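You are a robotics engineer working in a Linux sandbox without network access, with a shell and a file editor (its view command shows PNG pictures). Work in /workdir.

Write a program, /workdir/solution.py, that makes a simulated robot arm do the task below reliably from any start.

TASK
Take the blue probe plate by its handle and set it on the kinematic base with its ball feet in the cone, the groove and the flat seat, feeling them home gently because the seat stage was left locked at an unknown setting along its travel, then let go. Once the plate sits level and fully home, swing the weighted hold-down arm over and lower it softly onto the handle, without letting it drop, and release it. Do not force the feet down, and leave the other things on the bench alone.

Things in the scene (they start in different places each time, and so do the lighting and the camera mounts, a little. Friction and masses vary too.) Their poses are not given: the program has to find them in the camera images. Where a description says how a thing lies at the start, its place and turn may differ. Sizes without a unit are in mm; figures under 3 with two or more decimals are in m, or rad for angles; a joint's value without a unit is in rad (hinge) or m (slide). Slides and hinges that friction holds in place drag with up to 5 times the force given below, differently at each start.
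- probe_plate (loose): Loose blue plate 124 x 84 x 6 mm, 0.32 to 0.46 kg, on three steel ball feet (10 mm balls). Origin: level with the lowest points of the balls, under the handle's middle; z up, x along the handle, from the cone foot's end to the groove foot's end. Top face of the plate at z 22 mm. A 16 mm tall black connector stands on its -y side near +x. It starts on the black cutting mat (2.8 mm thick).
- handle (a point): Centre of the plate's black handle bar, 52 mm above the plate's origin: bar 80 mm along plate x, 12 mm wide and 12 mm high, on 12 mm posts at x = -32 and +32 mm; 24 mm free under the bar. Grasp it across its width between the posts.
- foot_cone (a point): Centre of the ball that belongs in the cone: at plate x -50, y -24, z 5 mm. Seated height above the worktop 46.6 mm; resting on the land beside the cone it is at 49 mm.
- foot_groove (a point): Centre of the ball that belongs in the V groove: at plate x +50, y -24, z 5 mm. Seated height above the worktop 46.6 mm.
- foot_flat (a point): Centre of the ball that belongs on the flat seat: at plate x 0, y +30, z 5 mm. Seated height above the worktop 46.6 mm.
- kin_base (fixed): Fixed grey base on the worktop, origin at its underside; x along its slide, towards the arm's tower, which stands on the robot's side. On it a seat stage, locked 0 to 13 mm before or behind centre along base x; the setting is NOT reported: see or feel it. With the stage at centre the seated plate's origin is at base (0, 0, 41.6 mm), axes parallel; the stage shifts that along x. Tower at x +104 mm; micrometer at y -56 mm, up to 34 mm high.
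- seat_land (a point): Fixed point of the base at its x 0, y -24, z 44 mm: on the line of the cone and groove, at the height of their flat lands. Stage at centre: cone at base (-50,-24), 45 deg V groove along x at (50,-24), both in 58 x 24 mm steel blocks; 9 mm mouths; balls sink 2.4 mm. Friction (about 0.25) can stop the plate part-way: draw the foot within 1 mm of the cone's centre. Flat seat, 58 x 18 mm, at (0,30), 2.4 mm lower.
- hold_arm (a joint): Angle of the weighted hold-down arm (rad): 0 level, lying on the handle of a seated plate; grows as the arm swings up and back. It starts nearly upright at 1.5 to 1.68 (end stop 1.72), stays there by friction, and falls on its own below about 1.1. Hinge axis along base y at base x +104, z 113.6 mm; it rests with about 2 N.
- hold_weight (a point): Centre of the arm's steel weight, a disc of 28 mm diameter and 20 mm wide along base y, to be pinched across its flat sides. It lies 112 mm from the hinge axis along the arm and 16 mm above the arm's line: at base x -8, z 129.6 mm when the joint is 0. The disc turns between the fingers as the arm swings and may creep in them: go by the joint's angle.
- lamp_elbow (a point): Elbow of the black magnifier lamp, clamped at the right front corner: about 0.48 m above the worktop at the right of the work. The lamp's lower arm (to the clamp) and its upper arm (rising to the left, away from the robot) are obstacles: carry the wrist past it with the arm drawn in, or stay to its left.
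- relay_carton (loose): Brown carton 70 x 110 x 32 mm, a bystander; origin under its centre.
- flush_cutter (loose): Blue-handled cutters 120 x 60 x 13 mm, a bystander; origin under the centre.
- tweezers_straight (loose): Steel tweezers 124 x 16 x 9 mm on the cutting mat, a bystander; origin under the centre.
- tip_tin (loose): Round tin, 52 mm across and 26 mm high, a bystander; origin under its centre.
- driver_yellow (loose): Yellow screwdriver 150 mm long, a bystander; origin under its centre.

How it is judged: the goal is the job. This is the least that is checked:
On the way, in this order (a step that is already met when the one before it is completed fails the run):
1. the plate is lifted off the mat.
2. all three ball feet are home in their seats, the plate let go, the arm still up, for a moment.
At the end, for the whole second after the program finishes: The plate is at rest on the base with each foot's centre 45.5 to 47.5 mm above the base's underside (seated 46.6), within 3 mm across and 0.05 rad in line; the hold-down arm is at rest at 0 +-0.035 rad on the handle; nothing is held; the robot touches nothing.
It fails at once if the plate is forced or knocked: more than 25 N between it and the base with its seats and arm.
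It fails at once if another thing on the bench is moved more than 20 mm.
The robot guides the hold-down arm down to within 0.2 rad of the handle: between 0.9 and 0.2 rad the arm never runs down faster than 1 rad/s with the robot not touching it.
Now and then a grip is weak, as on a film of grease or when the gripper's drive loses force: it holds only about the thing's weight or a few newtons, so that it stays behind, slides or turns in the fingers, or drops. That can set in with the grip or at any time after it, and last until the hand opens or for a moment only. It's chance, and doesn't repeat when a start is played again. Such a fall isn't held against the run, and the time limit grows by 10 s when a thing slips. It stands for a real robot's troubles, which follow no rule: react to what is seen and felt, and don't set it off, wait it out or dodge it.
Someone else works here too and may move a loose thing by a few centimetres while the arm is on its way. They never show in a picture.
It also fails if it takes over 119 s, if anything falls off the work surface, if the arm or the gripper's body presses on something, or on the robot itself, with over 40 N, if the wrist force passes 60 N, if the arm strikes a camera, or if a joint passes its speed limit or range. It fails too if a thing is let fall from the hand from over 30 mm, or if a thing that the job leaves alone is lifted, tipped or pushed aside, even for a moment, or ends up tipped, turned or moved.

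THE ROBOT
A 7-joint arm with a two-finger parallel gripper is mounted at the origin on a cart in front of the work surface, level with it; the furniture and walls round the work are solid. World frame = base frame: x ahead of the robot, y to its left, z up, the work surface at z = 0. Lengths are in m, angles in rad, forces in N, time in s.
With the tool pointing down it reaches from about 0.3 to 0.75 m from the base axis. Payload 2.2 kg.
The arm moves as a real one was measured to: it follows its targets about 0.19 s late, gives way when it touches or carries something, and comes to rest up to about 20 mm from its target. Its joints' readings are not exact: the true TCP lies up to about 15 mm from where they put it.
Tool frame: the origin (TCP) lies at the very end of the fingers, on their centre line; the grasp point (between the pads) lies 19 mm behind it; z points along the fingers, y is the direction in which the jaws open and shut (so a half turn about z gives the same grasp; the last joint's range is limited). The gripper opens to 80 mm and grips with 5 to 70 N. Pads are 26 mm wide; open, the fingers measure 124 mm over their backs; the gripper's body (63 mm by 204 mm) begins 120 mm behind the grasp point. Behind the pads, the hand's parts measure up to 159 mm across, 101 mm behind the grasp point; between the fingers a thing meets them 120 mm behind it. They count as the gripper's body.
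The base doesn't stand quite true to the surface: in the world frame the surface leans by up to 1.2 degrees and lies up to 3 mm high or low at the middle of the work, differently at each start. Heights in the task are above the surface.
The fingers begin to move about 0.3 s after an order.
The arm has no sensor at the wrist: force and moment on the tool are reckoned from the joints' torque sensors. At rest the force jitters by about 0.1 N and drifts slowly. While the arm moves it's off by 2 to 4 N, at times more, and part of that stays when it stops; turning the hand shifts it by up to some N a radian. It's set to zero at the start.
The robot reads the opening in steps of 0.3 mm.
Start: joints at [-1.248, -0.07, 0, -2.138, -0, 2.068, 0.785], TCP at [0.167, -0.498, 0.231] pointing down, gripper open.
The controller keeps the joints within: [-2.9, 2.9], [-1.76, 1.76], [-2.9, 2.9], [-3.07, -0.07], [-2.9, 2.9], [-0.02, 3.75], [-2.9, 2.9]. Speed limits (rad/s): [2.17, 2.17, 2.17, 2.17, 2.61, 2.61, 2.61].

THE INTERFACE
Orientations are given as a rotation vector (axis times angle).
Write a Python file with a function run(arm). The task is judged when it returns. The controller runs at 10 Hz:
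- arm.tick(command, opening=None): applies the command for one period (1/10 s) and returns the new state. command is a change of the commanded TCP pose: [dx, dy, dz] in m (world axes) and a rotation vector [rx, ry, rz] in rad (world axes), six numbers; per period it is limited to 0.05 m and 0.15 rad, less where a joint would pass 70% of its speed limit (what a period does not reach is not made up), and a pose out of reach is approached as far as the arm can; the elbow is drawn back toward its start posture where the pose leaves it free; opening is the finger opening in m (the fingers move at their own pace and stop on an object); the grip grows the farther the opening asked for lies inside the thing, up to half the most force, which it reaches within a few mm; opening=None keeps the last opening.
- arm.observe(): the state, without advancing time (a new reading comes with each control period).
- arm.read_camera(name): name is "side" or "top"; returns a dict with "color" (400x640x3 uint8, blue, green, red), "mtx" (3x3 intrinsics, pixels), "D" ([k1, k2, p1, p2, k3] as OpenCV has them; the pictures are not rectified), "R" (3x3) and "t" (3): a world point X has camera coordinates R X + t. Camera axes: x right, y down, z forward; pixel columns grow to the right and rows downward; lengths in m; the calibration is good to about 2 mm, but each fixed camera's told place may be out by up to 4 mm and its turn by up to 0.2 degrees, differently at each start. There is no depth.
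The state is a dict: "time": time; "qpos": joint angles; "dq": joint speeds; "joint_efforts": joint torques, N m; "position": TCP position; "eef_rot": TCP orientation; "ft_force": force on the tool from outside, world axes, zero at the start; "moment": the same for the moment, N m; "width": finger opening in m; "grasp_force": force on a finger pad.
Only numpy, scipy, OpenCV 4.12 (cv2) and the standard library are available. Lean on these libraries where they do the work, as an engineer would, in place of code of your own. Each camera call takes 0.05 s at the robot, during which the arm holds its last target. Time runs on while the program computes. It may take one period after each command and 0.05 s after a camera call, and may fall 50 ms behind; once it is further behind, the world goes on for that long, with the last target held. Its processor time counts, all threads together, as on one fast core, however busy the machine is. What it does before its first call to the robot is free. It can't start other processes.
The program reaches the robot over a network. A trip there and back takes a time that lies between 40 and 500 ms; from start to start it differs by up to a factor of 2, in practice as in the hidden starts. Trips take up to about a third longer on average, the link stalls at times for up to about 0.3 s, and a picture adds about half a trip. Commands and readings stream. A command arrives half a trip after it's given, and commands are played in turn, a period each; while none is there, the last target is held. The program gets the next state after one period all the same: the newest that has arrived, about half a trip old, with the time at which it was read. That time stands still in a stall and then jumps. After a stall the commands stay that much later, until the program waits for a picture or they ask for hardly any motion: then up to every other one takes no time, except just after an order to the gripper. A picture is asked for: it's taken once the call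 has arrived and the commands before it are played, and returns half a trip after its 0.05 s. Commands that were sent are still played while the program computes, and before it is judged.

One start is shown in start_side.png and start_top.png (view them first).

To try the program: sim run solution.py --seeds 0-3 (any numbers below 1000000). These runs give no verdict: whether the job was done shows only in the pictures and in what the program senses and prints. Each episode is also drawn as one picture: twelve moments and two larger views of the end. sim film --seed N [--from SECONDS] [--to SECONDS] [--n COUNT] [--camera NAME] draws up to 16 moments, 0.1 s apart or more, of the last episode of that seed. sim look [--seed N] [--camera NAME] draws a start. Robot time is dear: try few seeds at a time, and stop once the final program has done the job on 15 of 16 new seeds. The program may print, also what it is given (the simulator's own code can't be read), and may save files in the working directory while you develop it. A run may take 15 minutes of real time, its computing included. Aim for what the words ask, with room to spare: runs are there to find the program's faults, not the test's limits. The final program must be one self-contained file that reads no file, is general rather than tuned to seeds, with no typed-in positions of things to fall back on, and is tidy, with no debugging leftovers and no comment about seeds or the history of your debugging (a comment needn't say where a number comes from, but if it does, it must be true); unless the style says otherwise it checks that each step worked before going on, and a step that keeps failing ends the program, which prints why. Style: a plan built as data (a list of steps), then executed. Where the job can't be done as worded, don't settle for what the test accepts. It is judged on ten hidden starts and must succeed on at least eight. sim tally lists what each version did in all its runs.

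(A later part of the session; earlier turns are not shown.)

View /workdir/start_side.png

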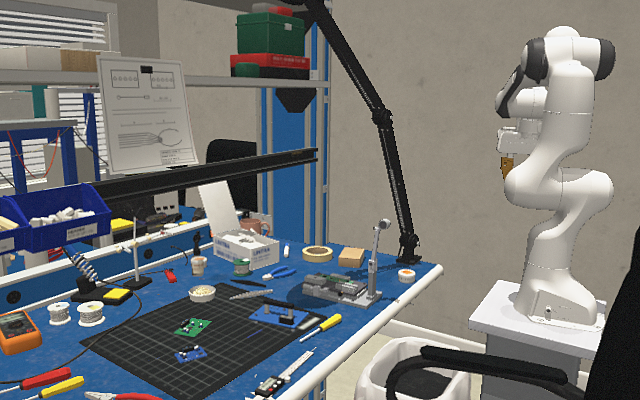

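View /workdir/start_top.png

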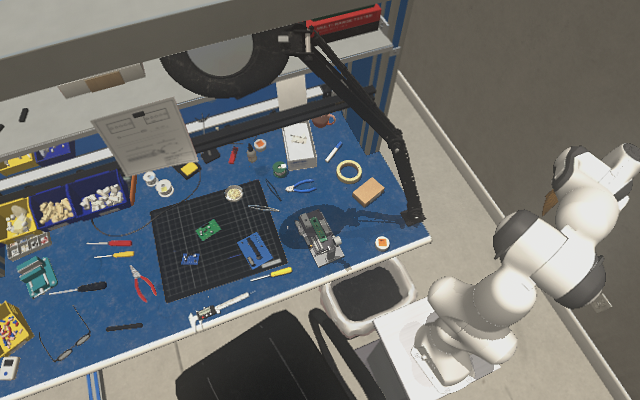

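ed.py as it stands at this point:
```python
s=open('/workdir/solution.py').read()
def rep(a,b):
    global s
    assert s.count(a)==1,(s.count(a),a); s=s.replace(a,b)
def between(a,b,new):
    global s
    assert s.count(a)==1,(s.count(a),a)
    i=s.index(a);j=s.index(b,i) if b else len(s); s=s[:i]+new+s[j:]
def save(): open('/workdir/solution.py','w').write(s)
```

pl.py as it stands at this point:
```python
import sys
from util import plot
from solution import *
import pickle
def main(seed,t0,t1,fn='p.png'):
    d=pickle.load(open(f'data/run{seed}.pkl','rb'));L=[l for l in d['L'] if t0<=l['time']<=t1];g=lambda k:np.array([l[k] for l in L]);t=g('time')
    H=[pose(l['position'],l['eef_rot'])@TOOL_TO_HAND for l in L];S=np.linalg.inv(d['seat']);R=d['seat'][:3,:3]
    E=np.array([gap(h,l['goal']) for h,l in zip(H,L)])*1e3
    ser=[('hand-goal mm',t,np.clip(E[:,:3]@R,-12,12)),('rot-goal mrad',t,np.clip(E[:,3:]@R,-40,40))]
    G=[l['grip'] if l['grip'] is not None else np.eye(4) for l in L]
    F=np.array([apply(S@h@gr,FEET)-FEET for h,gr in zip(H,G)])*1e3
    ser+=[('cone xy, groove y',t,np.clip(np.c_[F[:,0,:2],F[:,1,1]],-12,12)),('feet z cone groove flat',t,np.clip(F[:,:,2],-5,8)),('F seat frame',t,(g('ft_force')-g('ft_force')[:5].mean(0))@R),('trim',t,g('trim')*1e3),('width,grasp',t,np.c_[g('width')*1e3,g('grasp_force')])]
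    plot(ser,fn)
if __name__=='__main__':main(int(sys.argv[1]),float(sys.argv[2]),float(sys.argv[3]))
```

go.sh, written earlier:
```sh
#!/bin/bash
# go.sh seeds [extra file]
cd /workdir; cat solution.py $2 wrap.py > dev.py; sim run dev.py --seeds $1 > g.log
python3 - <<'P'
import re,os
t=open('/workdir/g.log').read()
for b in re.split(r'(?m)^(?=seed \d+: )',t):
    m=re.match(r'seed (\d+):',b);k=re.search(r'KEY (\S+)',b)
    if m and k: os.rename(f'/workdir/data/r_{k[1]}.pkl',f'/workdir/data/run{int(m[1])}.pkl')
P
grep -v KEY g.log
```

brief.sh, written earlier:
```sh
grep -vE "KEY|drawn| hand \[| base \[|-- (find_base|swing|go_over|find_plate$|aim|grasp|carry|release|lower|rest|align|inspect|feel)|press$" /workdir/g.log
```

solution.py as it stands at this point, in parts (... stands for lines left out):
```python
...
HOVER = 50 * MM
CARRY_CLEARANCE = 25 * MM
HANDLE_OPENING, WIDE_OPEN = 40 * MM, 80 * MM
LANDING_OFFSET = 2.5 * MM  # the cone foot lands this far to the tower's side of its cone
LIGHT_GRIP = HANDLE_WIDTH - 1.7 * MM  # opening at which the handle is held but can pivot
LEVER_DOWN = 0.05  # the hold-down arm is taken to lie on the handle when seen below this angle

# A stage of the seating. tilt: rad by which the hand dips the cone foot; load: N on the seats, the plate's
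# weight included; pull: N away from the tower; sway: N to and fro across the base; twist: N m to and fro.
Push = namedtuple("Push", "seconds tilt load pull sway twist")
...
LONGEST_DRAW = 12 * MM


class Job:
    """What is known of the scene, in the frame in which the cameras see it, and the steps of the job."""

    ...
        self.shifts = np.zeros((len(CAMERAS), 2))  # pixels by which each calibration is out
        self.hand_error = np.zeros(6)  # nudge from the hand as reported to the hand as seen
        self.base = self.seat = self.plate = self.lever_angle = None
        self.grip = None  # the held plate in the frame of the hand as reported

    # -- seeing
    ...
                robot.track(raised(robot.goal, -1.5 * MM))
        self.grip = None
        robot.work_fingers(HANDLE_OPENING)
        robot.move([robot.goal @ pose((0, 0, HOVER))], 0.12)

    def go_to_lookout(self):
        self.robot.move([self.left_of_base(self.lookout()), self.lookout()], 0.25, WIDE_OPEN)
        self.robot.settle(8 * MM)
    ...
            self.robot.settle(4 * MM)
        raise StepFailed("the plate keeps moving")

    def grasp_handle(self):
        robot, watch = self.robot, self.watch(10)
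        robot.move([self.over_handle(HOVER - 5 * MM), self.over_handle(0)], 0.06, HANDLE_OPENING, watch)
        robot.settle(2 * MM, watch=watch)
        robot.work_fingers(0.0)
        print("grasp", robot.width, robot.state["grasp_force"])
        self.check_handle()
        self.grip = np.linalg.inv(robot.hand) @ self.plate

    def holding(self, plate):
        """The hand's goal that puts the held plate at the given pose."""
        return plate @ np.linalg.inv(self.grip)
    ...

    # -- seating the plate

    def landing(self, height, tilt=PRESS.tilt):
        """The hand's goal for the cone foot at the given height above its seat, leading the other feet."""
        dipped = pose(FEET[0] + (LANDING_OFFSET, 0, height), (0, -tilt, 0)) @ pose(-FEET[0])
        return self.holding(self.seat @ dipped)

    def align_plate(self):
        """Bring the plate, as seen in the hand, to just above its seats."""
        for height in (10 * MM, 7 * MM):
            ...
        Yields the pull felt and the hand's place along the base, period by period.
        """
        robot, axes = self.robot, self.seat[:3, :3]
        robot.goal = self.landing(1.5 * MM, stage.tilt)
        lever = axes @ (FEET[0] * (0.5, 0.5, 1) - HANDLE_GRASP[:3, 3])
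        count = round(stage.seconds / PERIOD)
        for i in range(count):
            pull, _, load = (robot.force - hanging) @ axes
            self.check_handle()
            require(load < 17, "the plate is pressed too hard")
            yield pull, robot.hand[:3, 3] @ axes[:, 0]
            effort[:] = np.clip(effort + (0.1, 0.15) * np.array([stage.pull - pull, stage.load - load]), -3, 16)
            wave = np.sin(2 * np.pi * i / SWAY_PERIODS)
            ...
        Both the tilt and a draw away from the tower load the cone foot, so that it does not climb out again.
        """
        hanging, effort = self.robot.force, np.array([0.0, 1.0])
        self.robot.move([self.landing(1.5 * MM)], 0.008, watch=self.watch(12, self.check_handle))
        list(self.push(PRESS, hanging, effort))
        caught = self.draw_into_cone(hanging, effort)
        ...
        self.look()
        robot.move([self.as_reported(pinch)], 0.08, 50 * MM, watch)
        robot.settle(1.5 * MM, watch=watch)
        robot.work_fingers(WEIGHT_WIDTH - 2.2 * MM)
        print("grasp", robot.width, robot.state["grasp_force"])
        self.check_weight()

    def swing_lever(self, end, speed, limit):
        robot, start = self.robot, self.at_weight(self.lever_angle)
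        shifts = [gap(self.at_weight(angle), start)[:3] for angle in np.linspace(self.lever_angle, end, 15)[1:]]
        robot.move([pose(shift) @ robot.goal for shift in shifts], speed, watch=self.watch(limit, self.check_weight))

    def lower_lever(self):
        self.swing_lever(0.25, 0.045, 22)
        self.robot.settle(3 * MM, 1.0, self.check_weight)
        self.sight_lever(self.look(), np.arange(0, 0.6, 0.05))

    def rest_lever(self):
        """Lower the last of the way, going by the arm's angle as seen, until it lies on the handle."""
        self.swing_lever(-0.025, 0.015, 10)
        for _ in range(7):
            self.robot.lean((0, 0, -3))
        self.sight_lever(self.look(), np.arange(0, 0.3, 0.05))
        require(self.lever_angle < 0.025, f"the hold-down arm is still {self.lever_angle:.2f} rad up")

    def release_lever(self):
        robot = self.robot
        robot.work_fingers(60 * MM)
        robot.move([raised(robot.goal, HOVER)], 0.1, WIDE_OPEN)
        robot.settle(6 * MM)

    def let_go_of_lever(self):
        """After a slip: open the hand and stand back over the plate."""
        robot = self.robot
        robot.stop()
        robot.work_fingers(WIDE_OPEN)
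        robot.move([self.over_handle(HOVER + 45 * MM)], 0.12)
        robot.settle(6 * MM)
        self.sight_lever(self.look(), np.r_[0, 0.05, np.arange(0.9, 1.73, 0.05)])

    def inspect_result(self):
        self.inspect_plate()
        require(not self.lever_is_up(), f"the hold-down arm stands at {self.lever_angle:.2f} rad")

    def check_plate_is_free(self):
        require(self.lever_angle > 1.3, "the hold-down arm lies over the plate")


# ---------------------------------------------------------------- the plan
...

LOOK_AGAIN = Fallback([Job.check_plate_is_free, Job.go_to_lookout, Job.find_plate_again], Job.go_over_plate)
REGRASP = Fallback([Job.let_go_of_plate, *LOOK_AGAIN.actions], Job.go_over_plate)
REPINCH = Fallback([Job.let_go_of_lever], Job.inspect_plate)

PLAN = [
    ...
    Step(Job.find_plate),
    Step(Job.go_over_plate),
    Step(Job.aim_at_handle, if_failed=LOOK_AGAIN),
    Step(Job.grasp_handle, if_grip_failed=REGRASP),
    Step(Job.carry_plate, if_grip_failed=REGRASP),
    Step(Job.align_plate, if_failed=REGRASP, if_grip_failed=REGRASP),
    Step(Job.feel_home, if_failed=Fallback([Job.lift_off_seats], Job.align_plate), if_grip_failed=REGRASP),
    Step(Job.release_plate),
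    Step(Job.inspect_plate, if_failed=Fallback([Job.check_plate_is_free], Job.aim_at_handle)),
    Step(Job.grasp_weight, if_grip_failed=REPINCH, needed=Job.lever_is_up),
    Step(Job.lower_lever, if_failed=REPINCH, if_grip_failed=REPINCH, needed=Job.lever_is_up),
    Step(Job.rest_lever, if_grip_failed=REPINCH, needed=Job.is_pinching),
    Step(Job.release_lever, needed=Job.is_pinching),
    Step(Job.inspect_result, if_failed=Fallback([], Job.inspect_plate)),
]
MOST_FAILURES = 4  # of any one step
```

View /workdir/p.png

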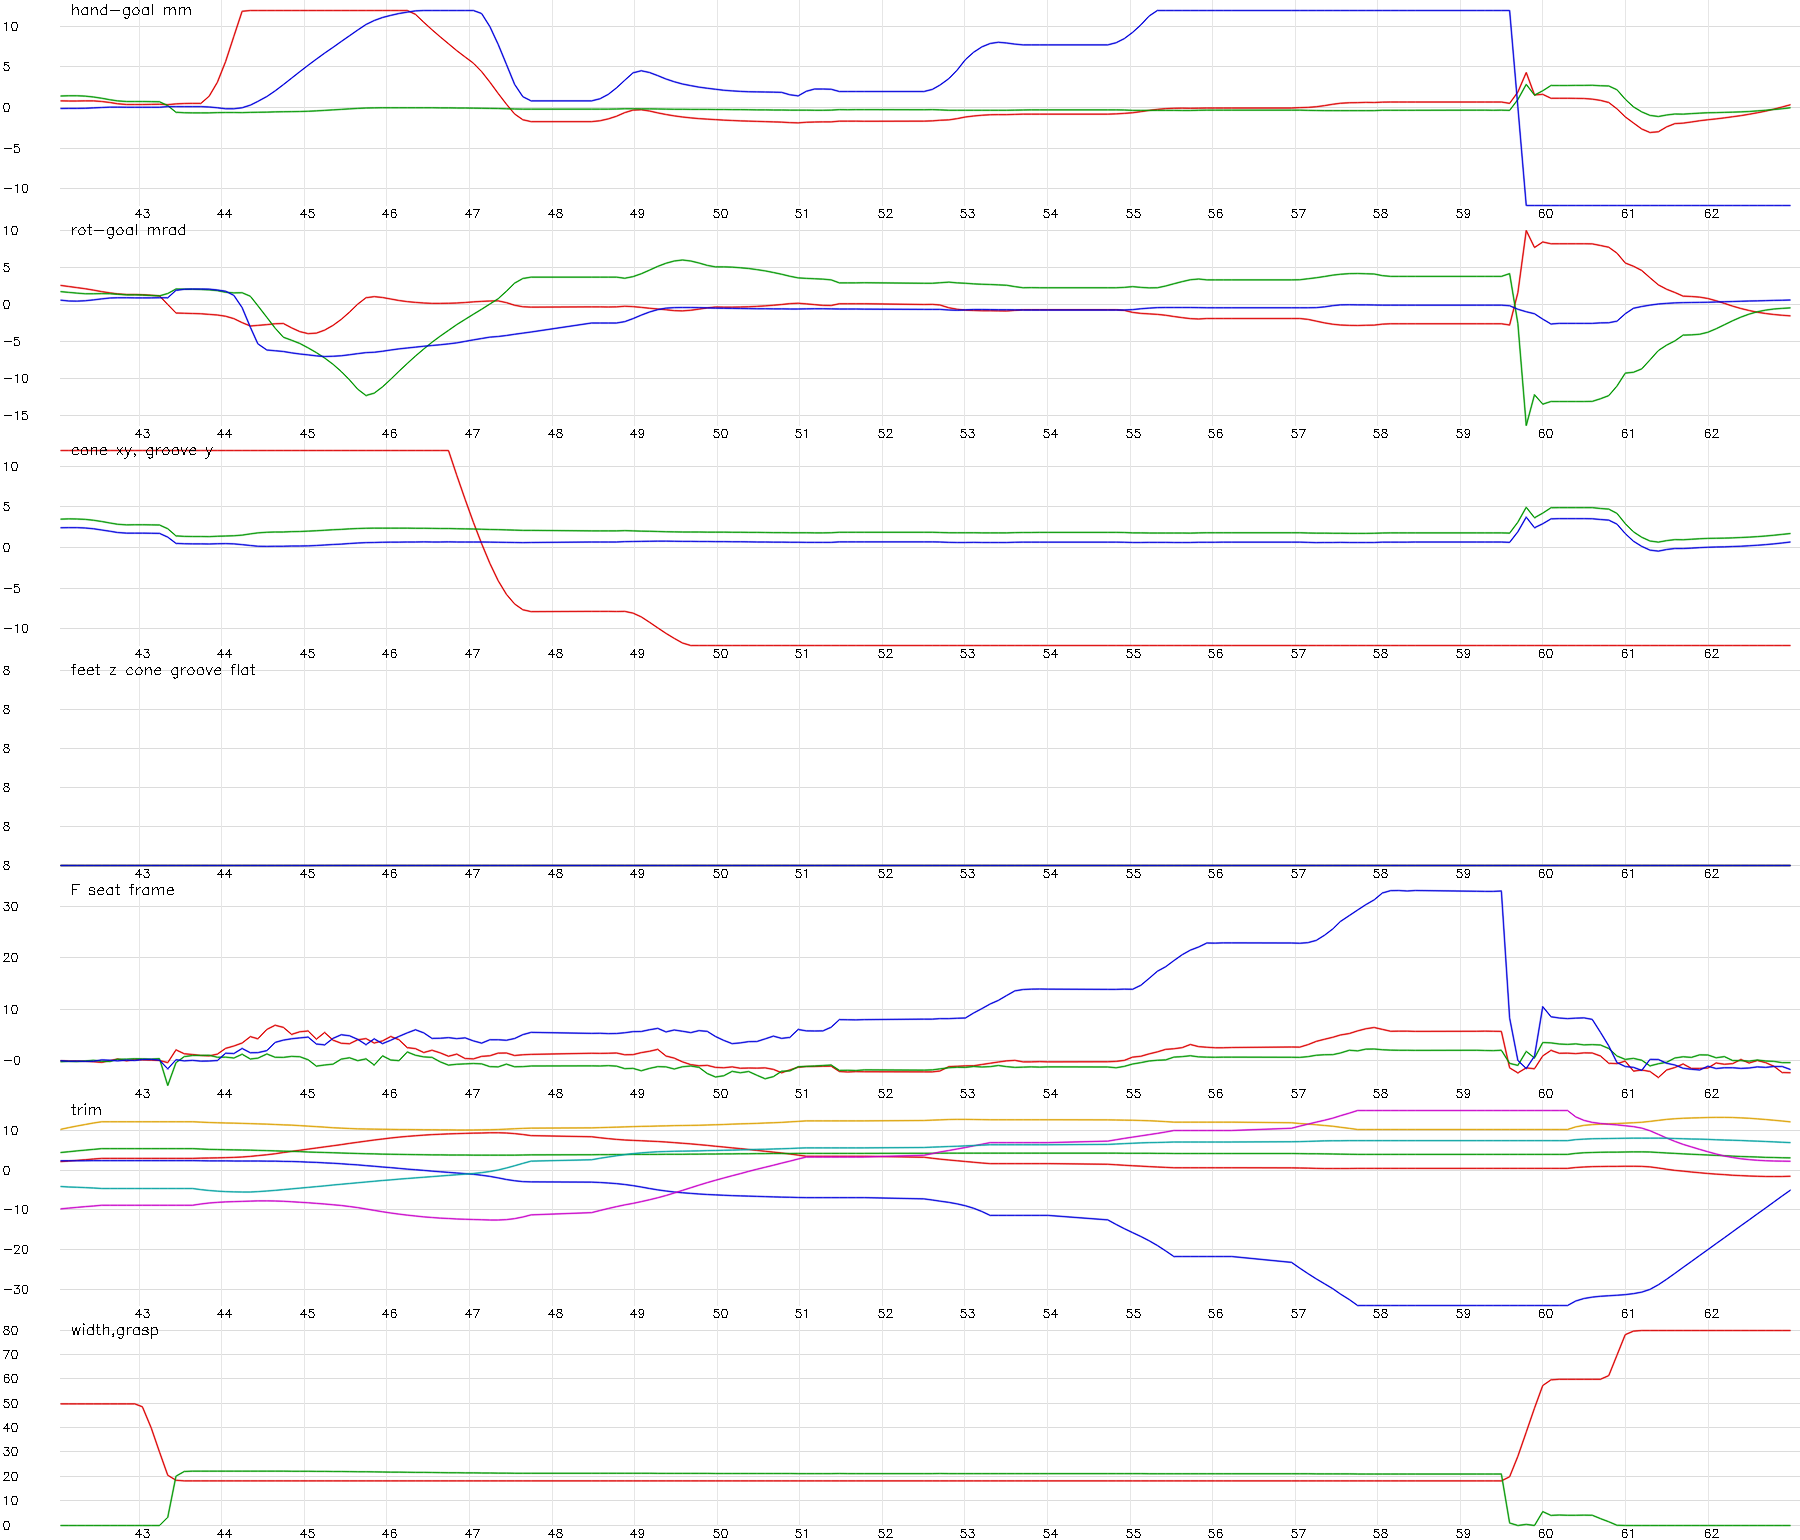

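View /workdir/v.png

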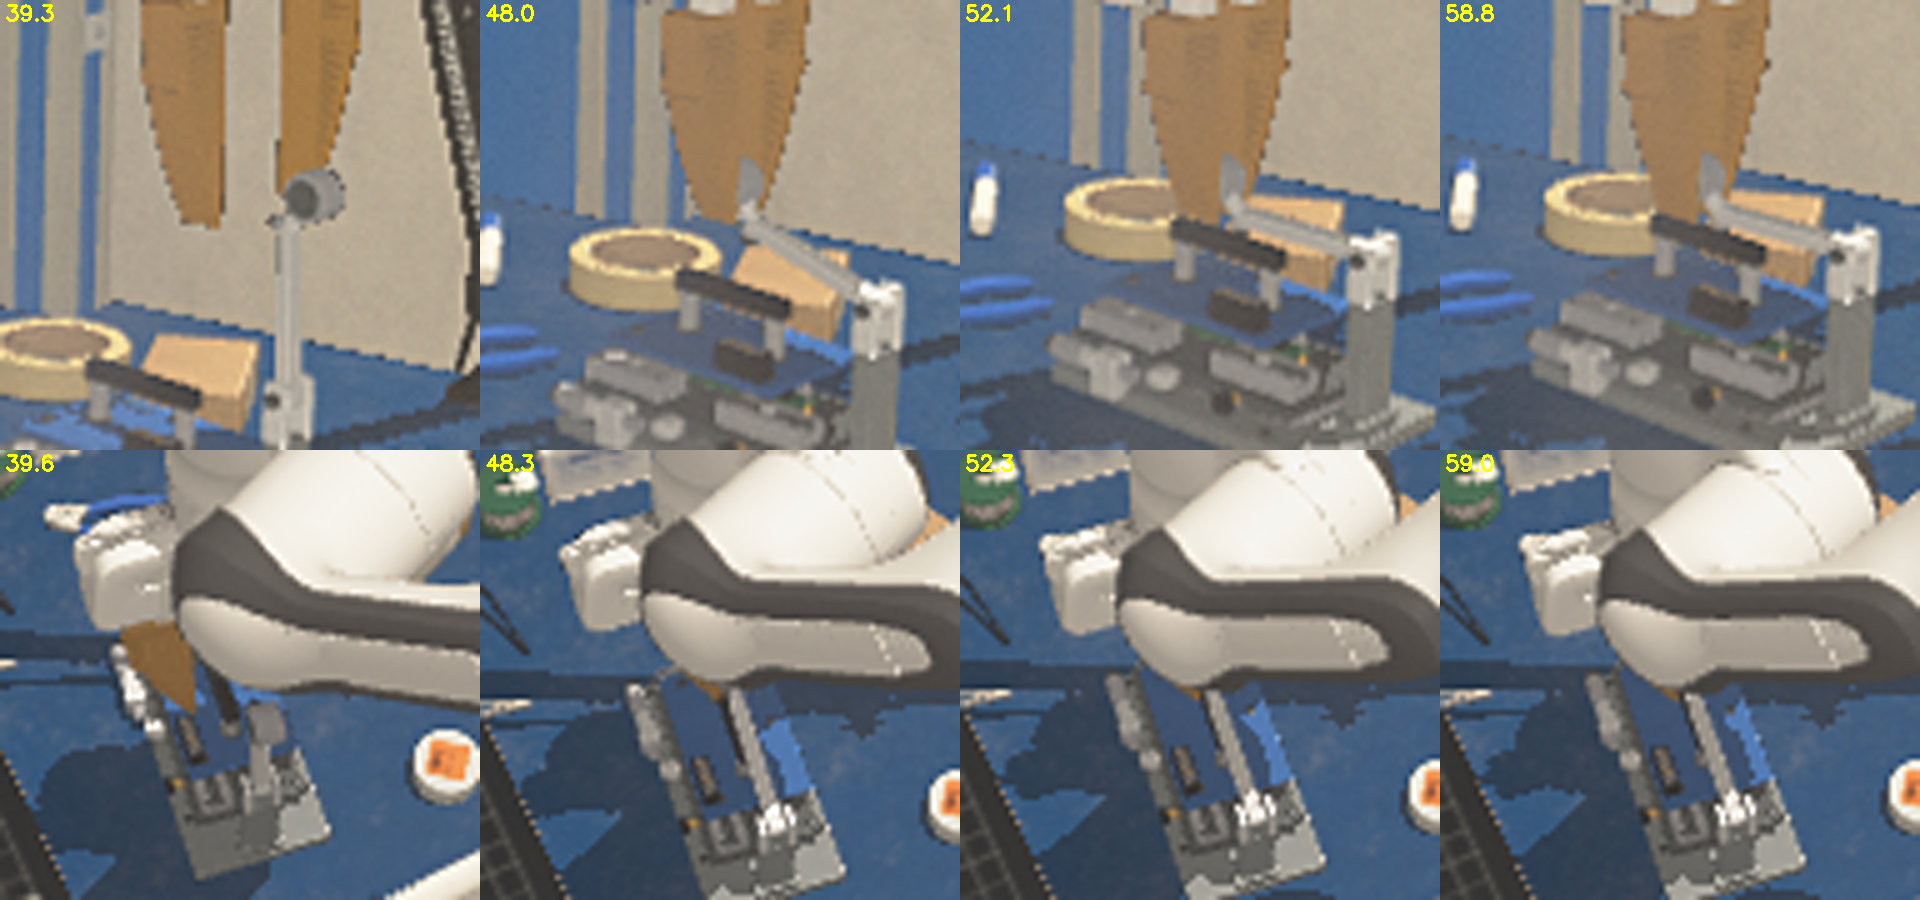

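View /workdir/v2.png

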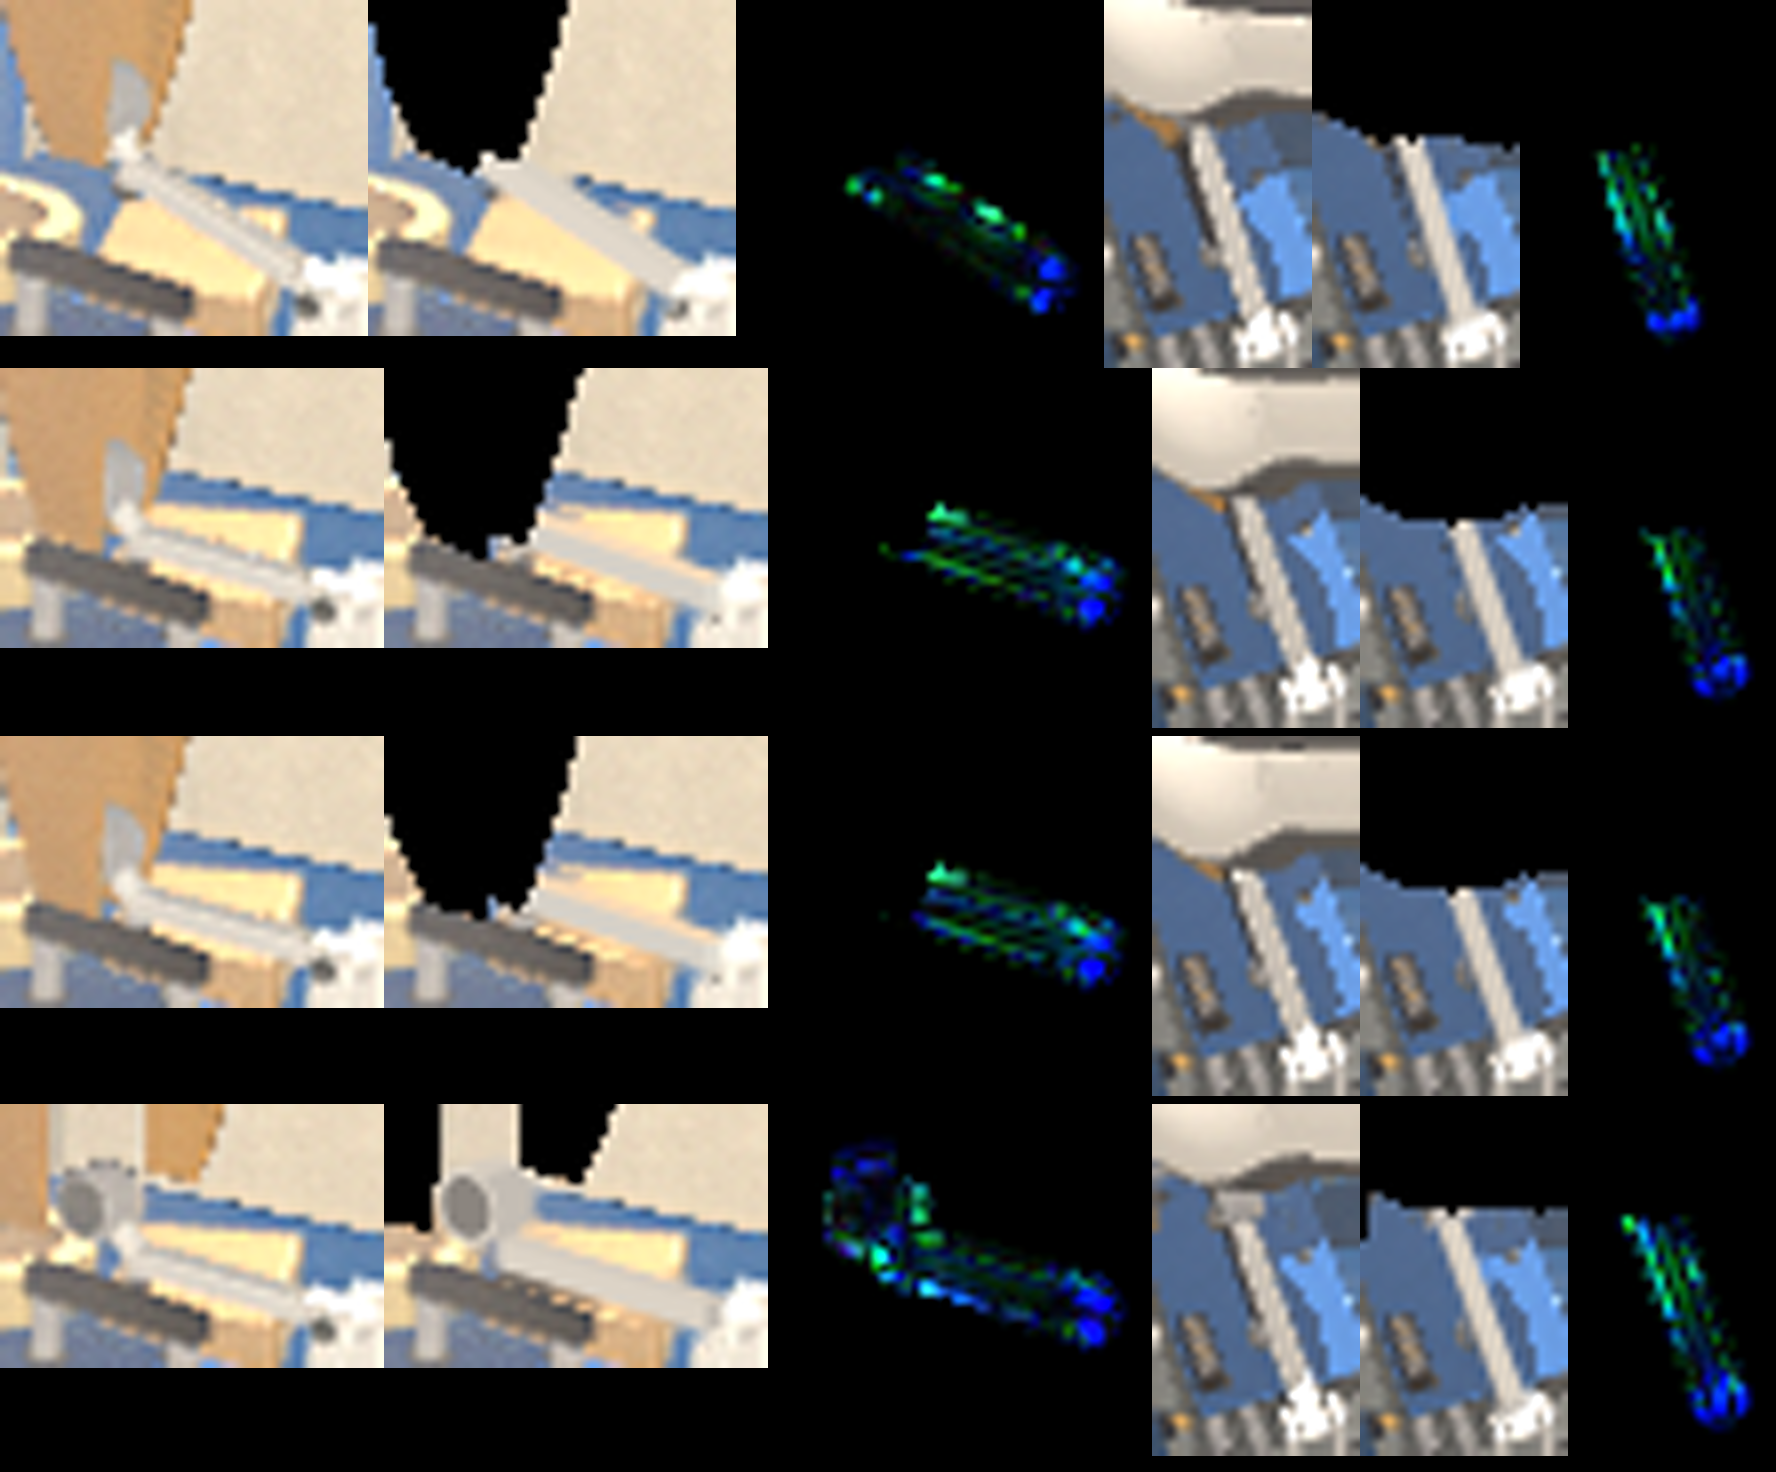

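```bash
cd /workdir; python3 - <<'E'
from ed import *
between("LANDING_OFFSET =","LIGHT_GRIP =","LANDING_OFFSET = 2 * MM  # the cone foot lands this far to the tower's side of its cone\nLANDING_TILT = 0.04  # and leads the groove foot by this angle\n")
between("# A stage of the seating.","class Job:",'''# A stage of the seating. load: N on the seats, the plate's weight included; pull: N away from the tower;
# sway: N to and fro across the base; twist: N m to and fro about the vertical, dying away.
Push = namedtuple("Push", "seconds load pull sway twist")
PRESS = Push(1.2, load=9, pull=0, sway=0, twist=0)
DRAW = Push(5.5, load=9, pull=5.2, sway=2.5, twist=0)
SHAKE = Push(3.0, load=9, pull=0.5, sway=1.5, twist=1.0)
EASE = Push(0.6, load=6, pull=0.5, sway=0, twist=0)
SWAY_PERIODS = 10
STOPPED_PULL = 4.4  # N; more than the feet's friction under the load of the draw
LONGEST_DRAW = 15 * MM


''')
rep("def landing(self, height, tilt=PRESS.tilt):","def landing(self, height):")
rep("(0, -tilt, 0)","(0, -LANDING_TILT, 0)")
rep("        robot.goal = self.landing(1.5 * MM, stage.tilt)\n","")
rep("self.robot.move([self.landing(1.5 * MM)], 0.008","self.robot.move([self.landing(0)], 0.008")
rep("require(load < 17,","require(load < 16,")
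rep('''        self.check_handle()
        self.grip = np.linalg.inv(robot.hand) @ self.plate
''','''        self.check_handle()
        require(robot.state["grasp_force"] > 20, "the grip on the handle is weak", GripFailed)
        self.grip = np.linalg.inv(robot.hand) @ self.plate
''')
rep("Step(Job.grasp_handle, if_grip_failed=REGRASP)","Step(Job.grasp_handle, if_grip_failed=Fallback([Job.let_go_of_plate], Job.aim_at_handle))")
rep("        robot.move([robot.goal @ pose((0, 0, HOVER))], 0.12)\n","        robot.move([robot.goal @ pose((0, 0, HOVER))], 0.12)\n        robot.settle(8 * MM, 0.8)\n")
rep('''        robot.work_fingers(WEIGHT_WIDTH - 2.2 * MM)
''','''        self.free_trim = robot.trim.copy()
        robot.work_fingers(WEIGHT_WIDTH - 2.2 * MM)
''')
rep('''        self.check_weight()

    def swing_lever''','''        self.check_weight()
        require(robot.state["grasp_force"] > 10, "the grip on the weight is weak", GripFailed)

    def swing_lever''')
rep("        self.grip = None  # the held","        self.free_trim = np.zeros(6)  # the robot's trim before it takes hold of the weight\n        self.grip = None  # the held")
between("    def rest_lever","    def inspect_result",'''    def rest_lever(self):
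        """Go by the arm's angle as seen until it nearly lies on the handle, then creep on until that is felt."""
        robot = self.robot
        self.swing_lever(0.05, 0.018, 8)
        dragging = robot.force[2]
        for _ in range(26):
            robot.goal = raised(robot.goal, -0.6 * MM)
            robot.lean()
            self.check_weight()
            if robot.force[2] > dragging + 2.5:
                break
        print("rest", _, robot.force[2] - dragging)
        for _ in range(3):
            robot.lean()
        self.sight_lever(self.look(), np.arange(0, 0.3, 0.05))
        require(not self.lever_is_up(), f"the hold-down arm is still {self.lever_angle:.2f} rad up")

    def open_from_weight(self):
        """Take the strain out of the robot, then open the hand."""
        self.robot.trim = self.free_trim.copy()
        self.robot.stop()
        self.robot.work_fingers(WIDE_OPEN)

    def stand_back(self):
        """Draw the open hand back over the plate and see where the hold-down arm is."""
        self.robot.move([self.over_handle(HOVER + 40 * MM)], 0.12)
        self.robot.settle(6 * MM)
        self.sight_lever(self.look(), np.r_[0, 0.05, np.arange(0.9, 1.73, 0.05)])

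''')
rep("LEVER_DOWN = 0.05","LEVER_DOWN = 0.06")
rep("REPINCH = Fallback([Job.let_go_of_lever], Job.inspect_plate)","REPINCH = Fallback([Job.open_from_weight, Job.stand_back], Job.inspect_plate)")
rep("    Step(Job.release_lever, needed=Job.is_pinching),\n","    Step(Job.open_from_weight, needed=Job.is_pinching),\n    Step(Job.stand_back),\n")
rep("        self.swing_lever(0.05, 0.018, 8)\n","        robot.goal = robot.expected = robot.hand\n        self.swing_lever(0.05, 0.018, 8)\n")
save()
E
cat > forces.py <<'E'
import sys,re,pickle,numpy as np
t=open('g.log').read()
for b in re.split(r'(?m)^(?=seed \d+: )',t):
    m=re.match(r'seed (\d+):',b)
    if not m: continue
    d=pickle.load(open(f'data/run{m[1]}.pkl','rb'));T=np.array([l['time'] for l in d['L']]);F=np.array([l['ft_force'] for l in d['L']])@d['seat'][:3,:3]
    ev=[(float(a),n) for a,n in re.findall(r'(\d+\.\d) -- (\w+)',b)]+[(999,'')];o=[]
    for (a,n),(e,_) in zip(ev,ev[1:]):
        if n in('feel_home','rest_lever','lower_lever','align_plate','grasp_handle'):
            f=F[(T>=a-.05)&(T<=e)]
            if len(f): f=f-f[0];o.append(f'{n[:5]} z{f[:,2].max():.1f} |{np.linalg.norm(f,axis=1).max():.1f}|')
    print(m[1],'; '.join(o))
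E
sed -i 's/|press\$"/|press$| in hand| plate \\[| grasp 0|-- (open_from|stand_back)"/' brief.sh
./go.sh 10-13 >/dev/null; bash brief.sh; python3 forces.py; python3 pl.py 10 22 64
```

View /workdir/p.png

```text
seed 10: ran (62.29 s, 2.99 s of it while the program computed)
  peaks (forces smoothed over 0.04 s; joint_speed as a share of its limit): {'wrist_N': 10.87, 'joint_speed': 0.51}
  printed:
    29.6 caught 36 5.737623010420144 6.407843328621543 [ 8.83356802 12.32413565]
    34.1 slid 0.0010646617538380132 effort [1.88333241 8.73560024] 10.002837628126144
    34.1 feet [-0.1 -0.9  0.3 -0.1  0.2 -0.4]
    38.1 lever 1.527 [0.88 0.81]
    38.2 feet [-0.4 -0.7  0.3 -0.4  0.3 -0.7]
    51.0 lever 0.25 [0.85 0.92]
    55.3 rest 25 1.096535503426197
    56.2 lever 0.031 [0.81 0.91]
    60.2 lever -0.013 [0.79 0.88]
    60.8 lever -0.018 [0.75 0.87]
    60.9 feet [-0.5 -0.4  0.3 -0.5  0.5 -0.9]
    60.9 Done: the plate is seated and the hold-down arm rests on its handle.
seed 11: ran (68.54 s, 2.89 s of it while the program computed)
  peaks (forces smoothed over 0.04 s; joint_speed as a share of its limit): {'wrist_N': 7.77, 'joint_speed': 0.51}
  printed:
    31.5 caught 24 4.545514932126501 1.1130184801829701 [5.56955855 6.51816544]
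    36.3 slid 0.0006007885224268238 effort [1.86525156 7.81907379] 9.997836649417877
    36.3 feet [ 0.2 -0.1  0.5  0.2  0.3 -0.1]
    41.0 lever 1.673 [0.84 0.88]
    41.1 feet [ 0.2 -0.6  0.3  0.2  0.3 -0.2]
    55.3 lever 0.249 [0.95 0.89]
    59.6 rest 25 1.2816568201508742
    61.0 lever -0.009 [0.9  0.91]
    66.0 lever -0.011 [0.86 0.89]
    67.0 lever -0.012 [0.86 0.89]
    67.1 feet [ 0.1  0.   0.   0.1  0.7 -0.3]
    67.1 Done: the plate is seated and the hold-down arm rests on its handle.
seed 12: ran (66.87 s, 2.97 s of it while the program computed)
  peaks (forces smoothed over 0.04 s; joint_speed as a share of its limit): {'wrist_N': 11.74, 'joint_speed': 0.51}
  printed:
    32.5 caught 24 5.175453127710268 3.24166139400639 [6.5659197  9.32749416]
    37.1 slid 0.00240727552089228 effort [2.22631194 9.66582552] 9.991668909788132
    37.1 feet [ 0.2 -1.3  0.5  0.1 -0.2 -0.2]
    41.5 lever 1.542 [0.73 0.88]
    41.6 feet [ 0.  -1.3  0.7  0.  -0.1 -0.2]
    54.5 lever 0.255 [0.93 0.93]
    58.8 rest 25 1.2880195067560978
    60.0 lever -0.014 [0.78 0.94]
    64.5 lever -0.014 [0.79 0.93]
    65.3 lever -0.015 [0.79 0.93]
    65.4 feet [ 0.  -1.4  0.8  0.  -0.1 -0.3]
    65.4 Done: the plate is seated and the hold-down arm rests on its handle.
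seed 13: ran (66.23 s, 3.16 s of it while the program computed)
  peaks (forces smoothed over 0.04 s; joint_speed as a share of its limit): {'wrist_N': 10.87, 'joint_speed': 0.5}; upsets: ['probe_plate was moved 32 mm at 8.4 s']
  printed:
    33.1 caught 37 4.590109750656701 8.097527924839309 [ 9.91175345 12.14767453]
    37.5 slid 0.0018274019657362657 effort [ 1.55905737 10.00823139] 10.003197491168976
    37.5 feet [ 0.2 -0.8  0.1  0.2 -0.2 -0. ]
    41.6 lever 1.669 [0.88 0.81]
    41.7 feet [ 0.2 -1.2  0.5  0.2 -0.1 -0.2]
    54.9 lever 0.235 [0.88 0.94]
    59.1 rest 25 2.1677979314573
    60.0 lever -0.026 [0.8  0.92]
    64.0 lever -0.016 [0.83 0.88]
    64.8 lever -0.017 [0.83 0.88]
    64.8 feet [ 0.1 -1.2  0.9  0.1 -0.1 -0.4]
    64.8 Done: the plate is seated and the hold-down arm rests on its handle.
4 run
10 grasp z4.0 |4.6|; align z2.8 |2.8|; feel_ z11.8 |13.4|; lower z6.7 |9.1|; rest_ z3.3 |3.5|
11 grasp z0.8 |3.6|; align z3.5 |3.6|; feel_ z11.8 |13.0|; lower z3.4 |6.7|; rest_ z2.9 |3.5|
12 grasp z1.8 |4.0|; align z2.4 |3.2|; feel_ z13.5 |14.8|; lower z2.9 |6.2|; rest_ z3.2 |3.3|
13 grasp z2.3 |2.8|; align z2.5 |2.8|; feel_ z11.6 |12.6|; lower z2.8 |9.4|; rest_ z3.3 |3.5|
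```

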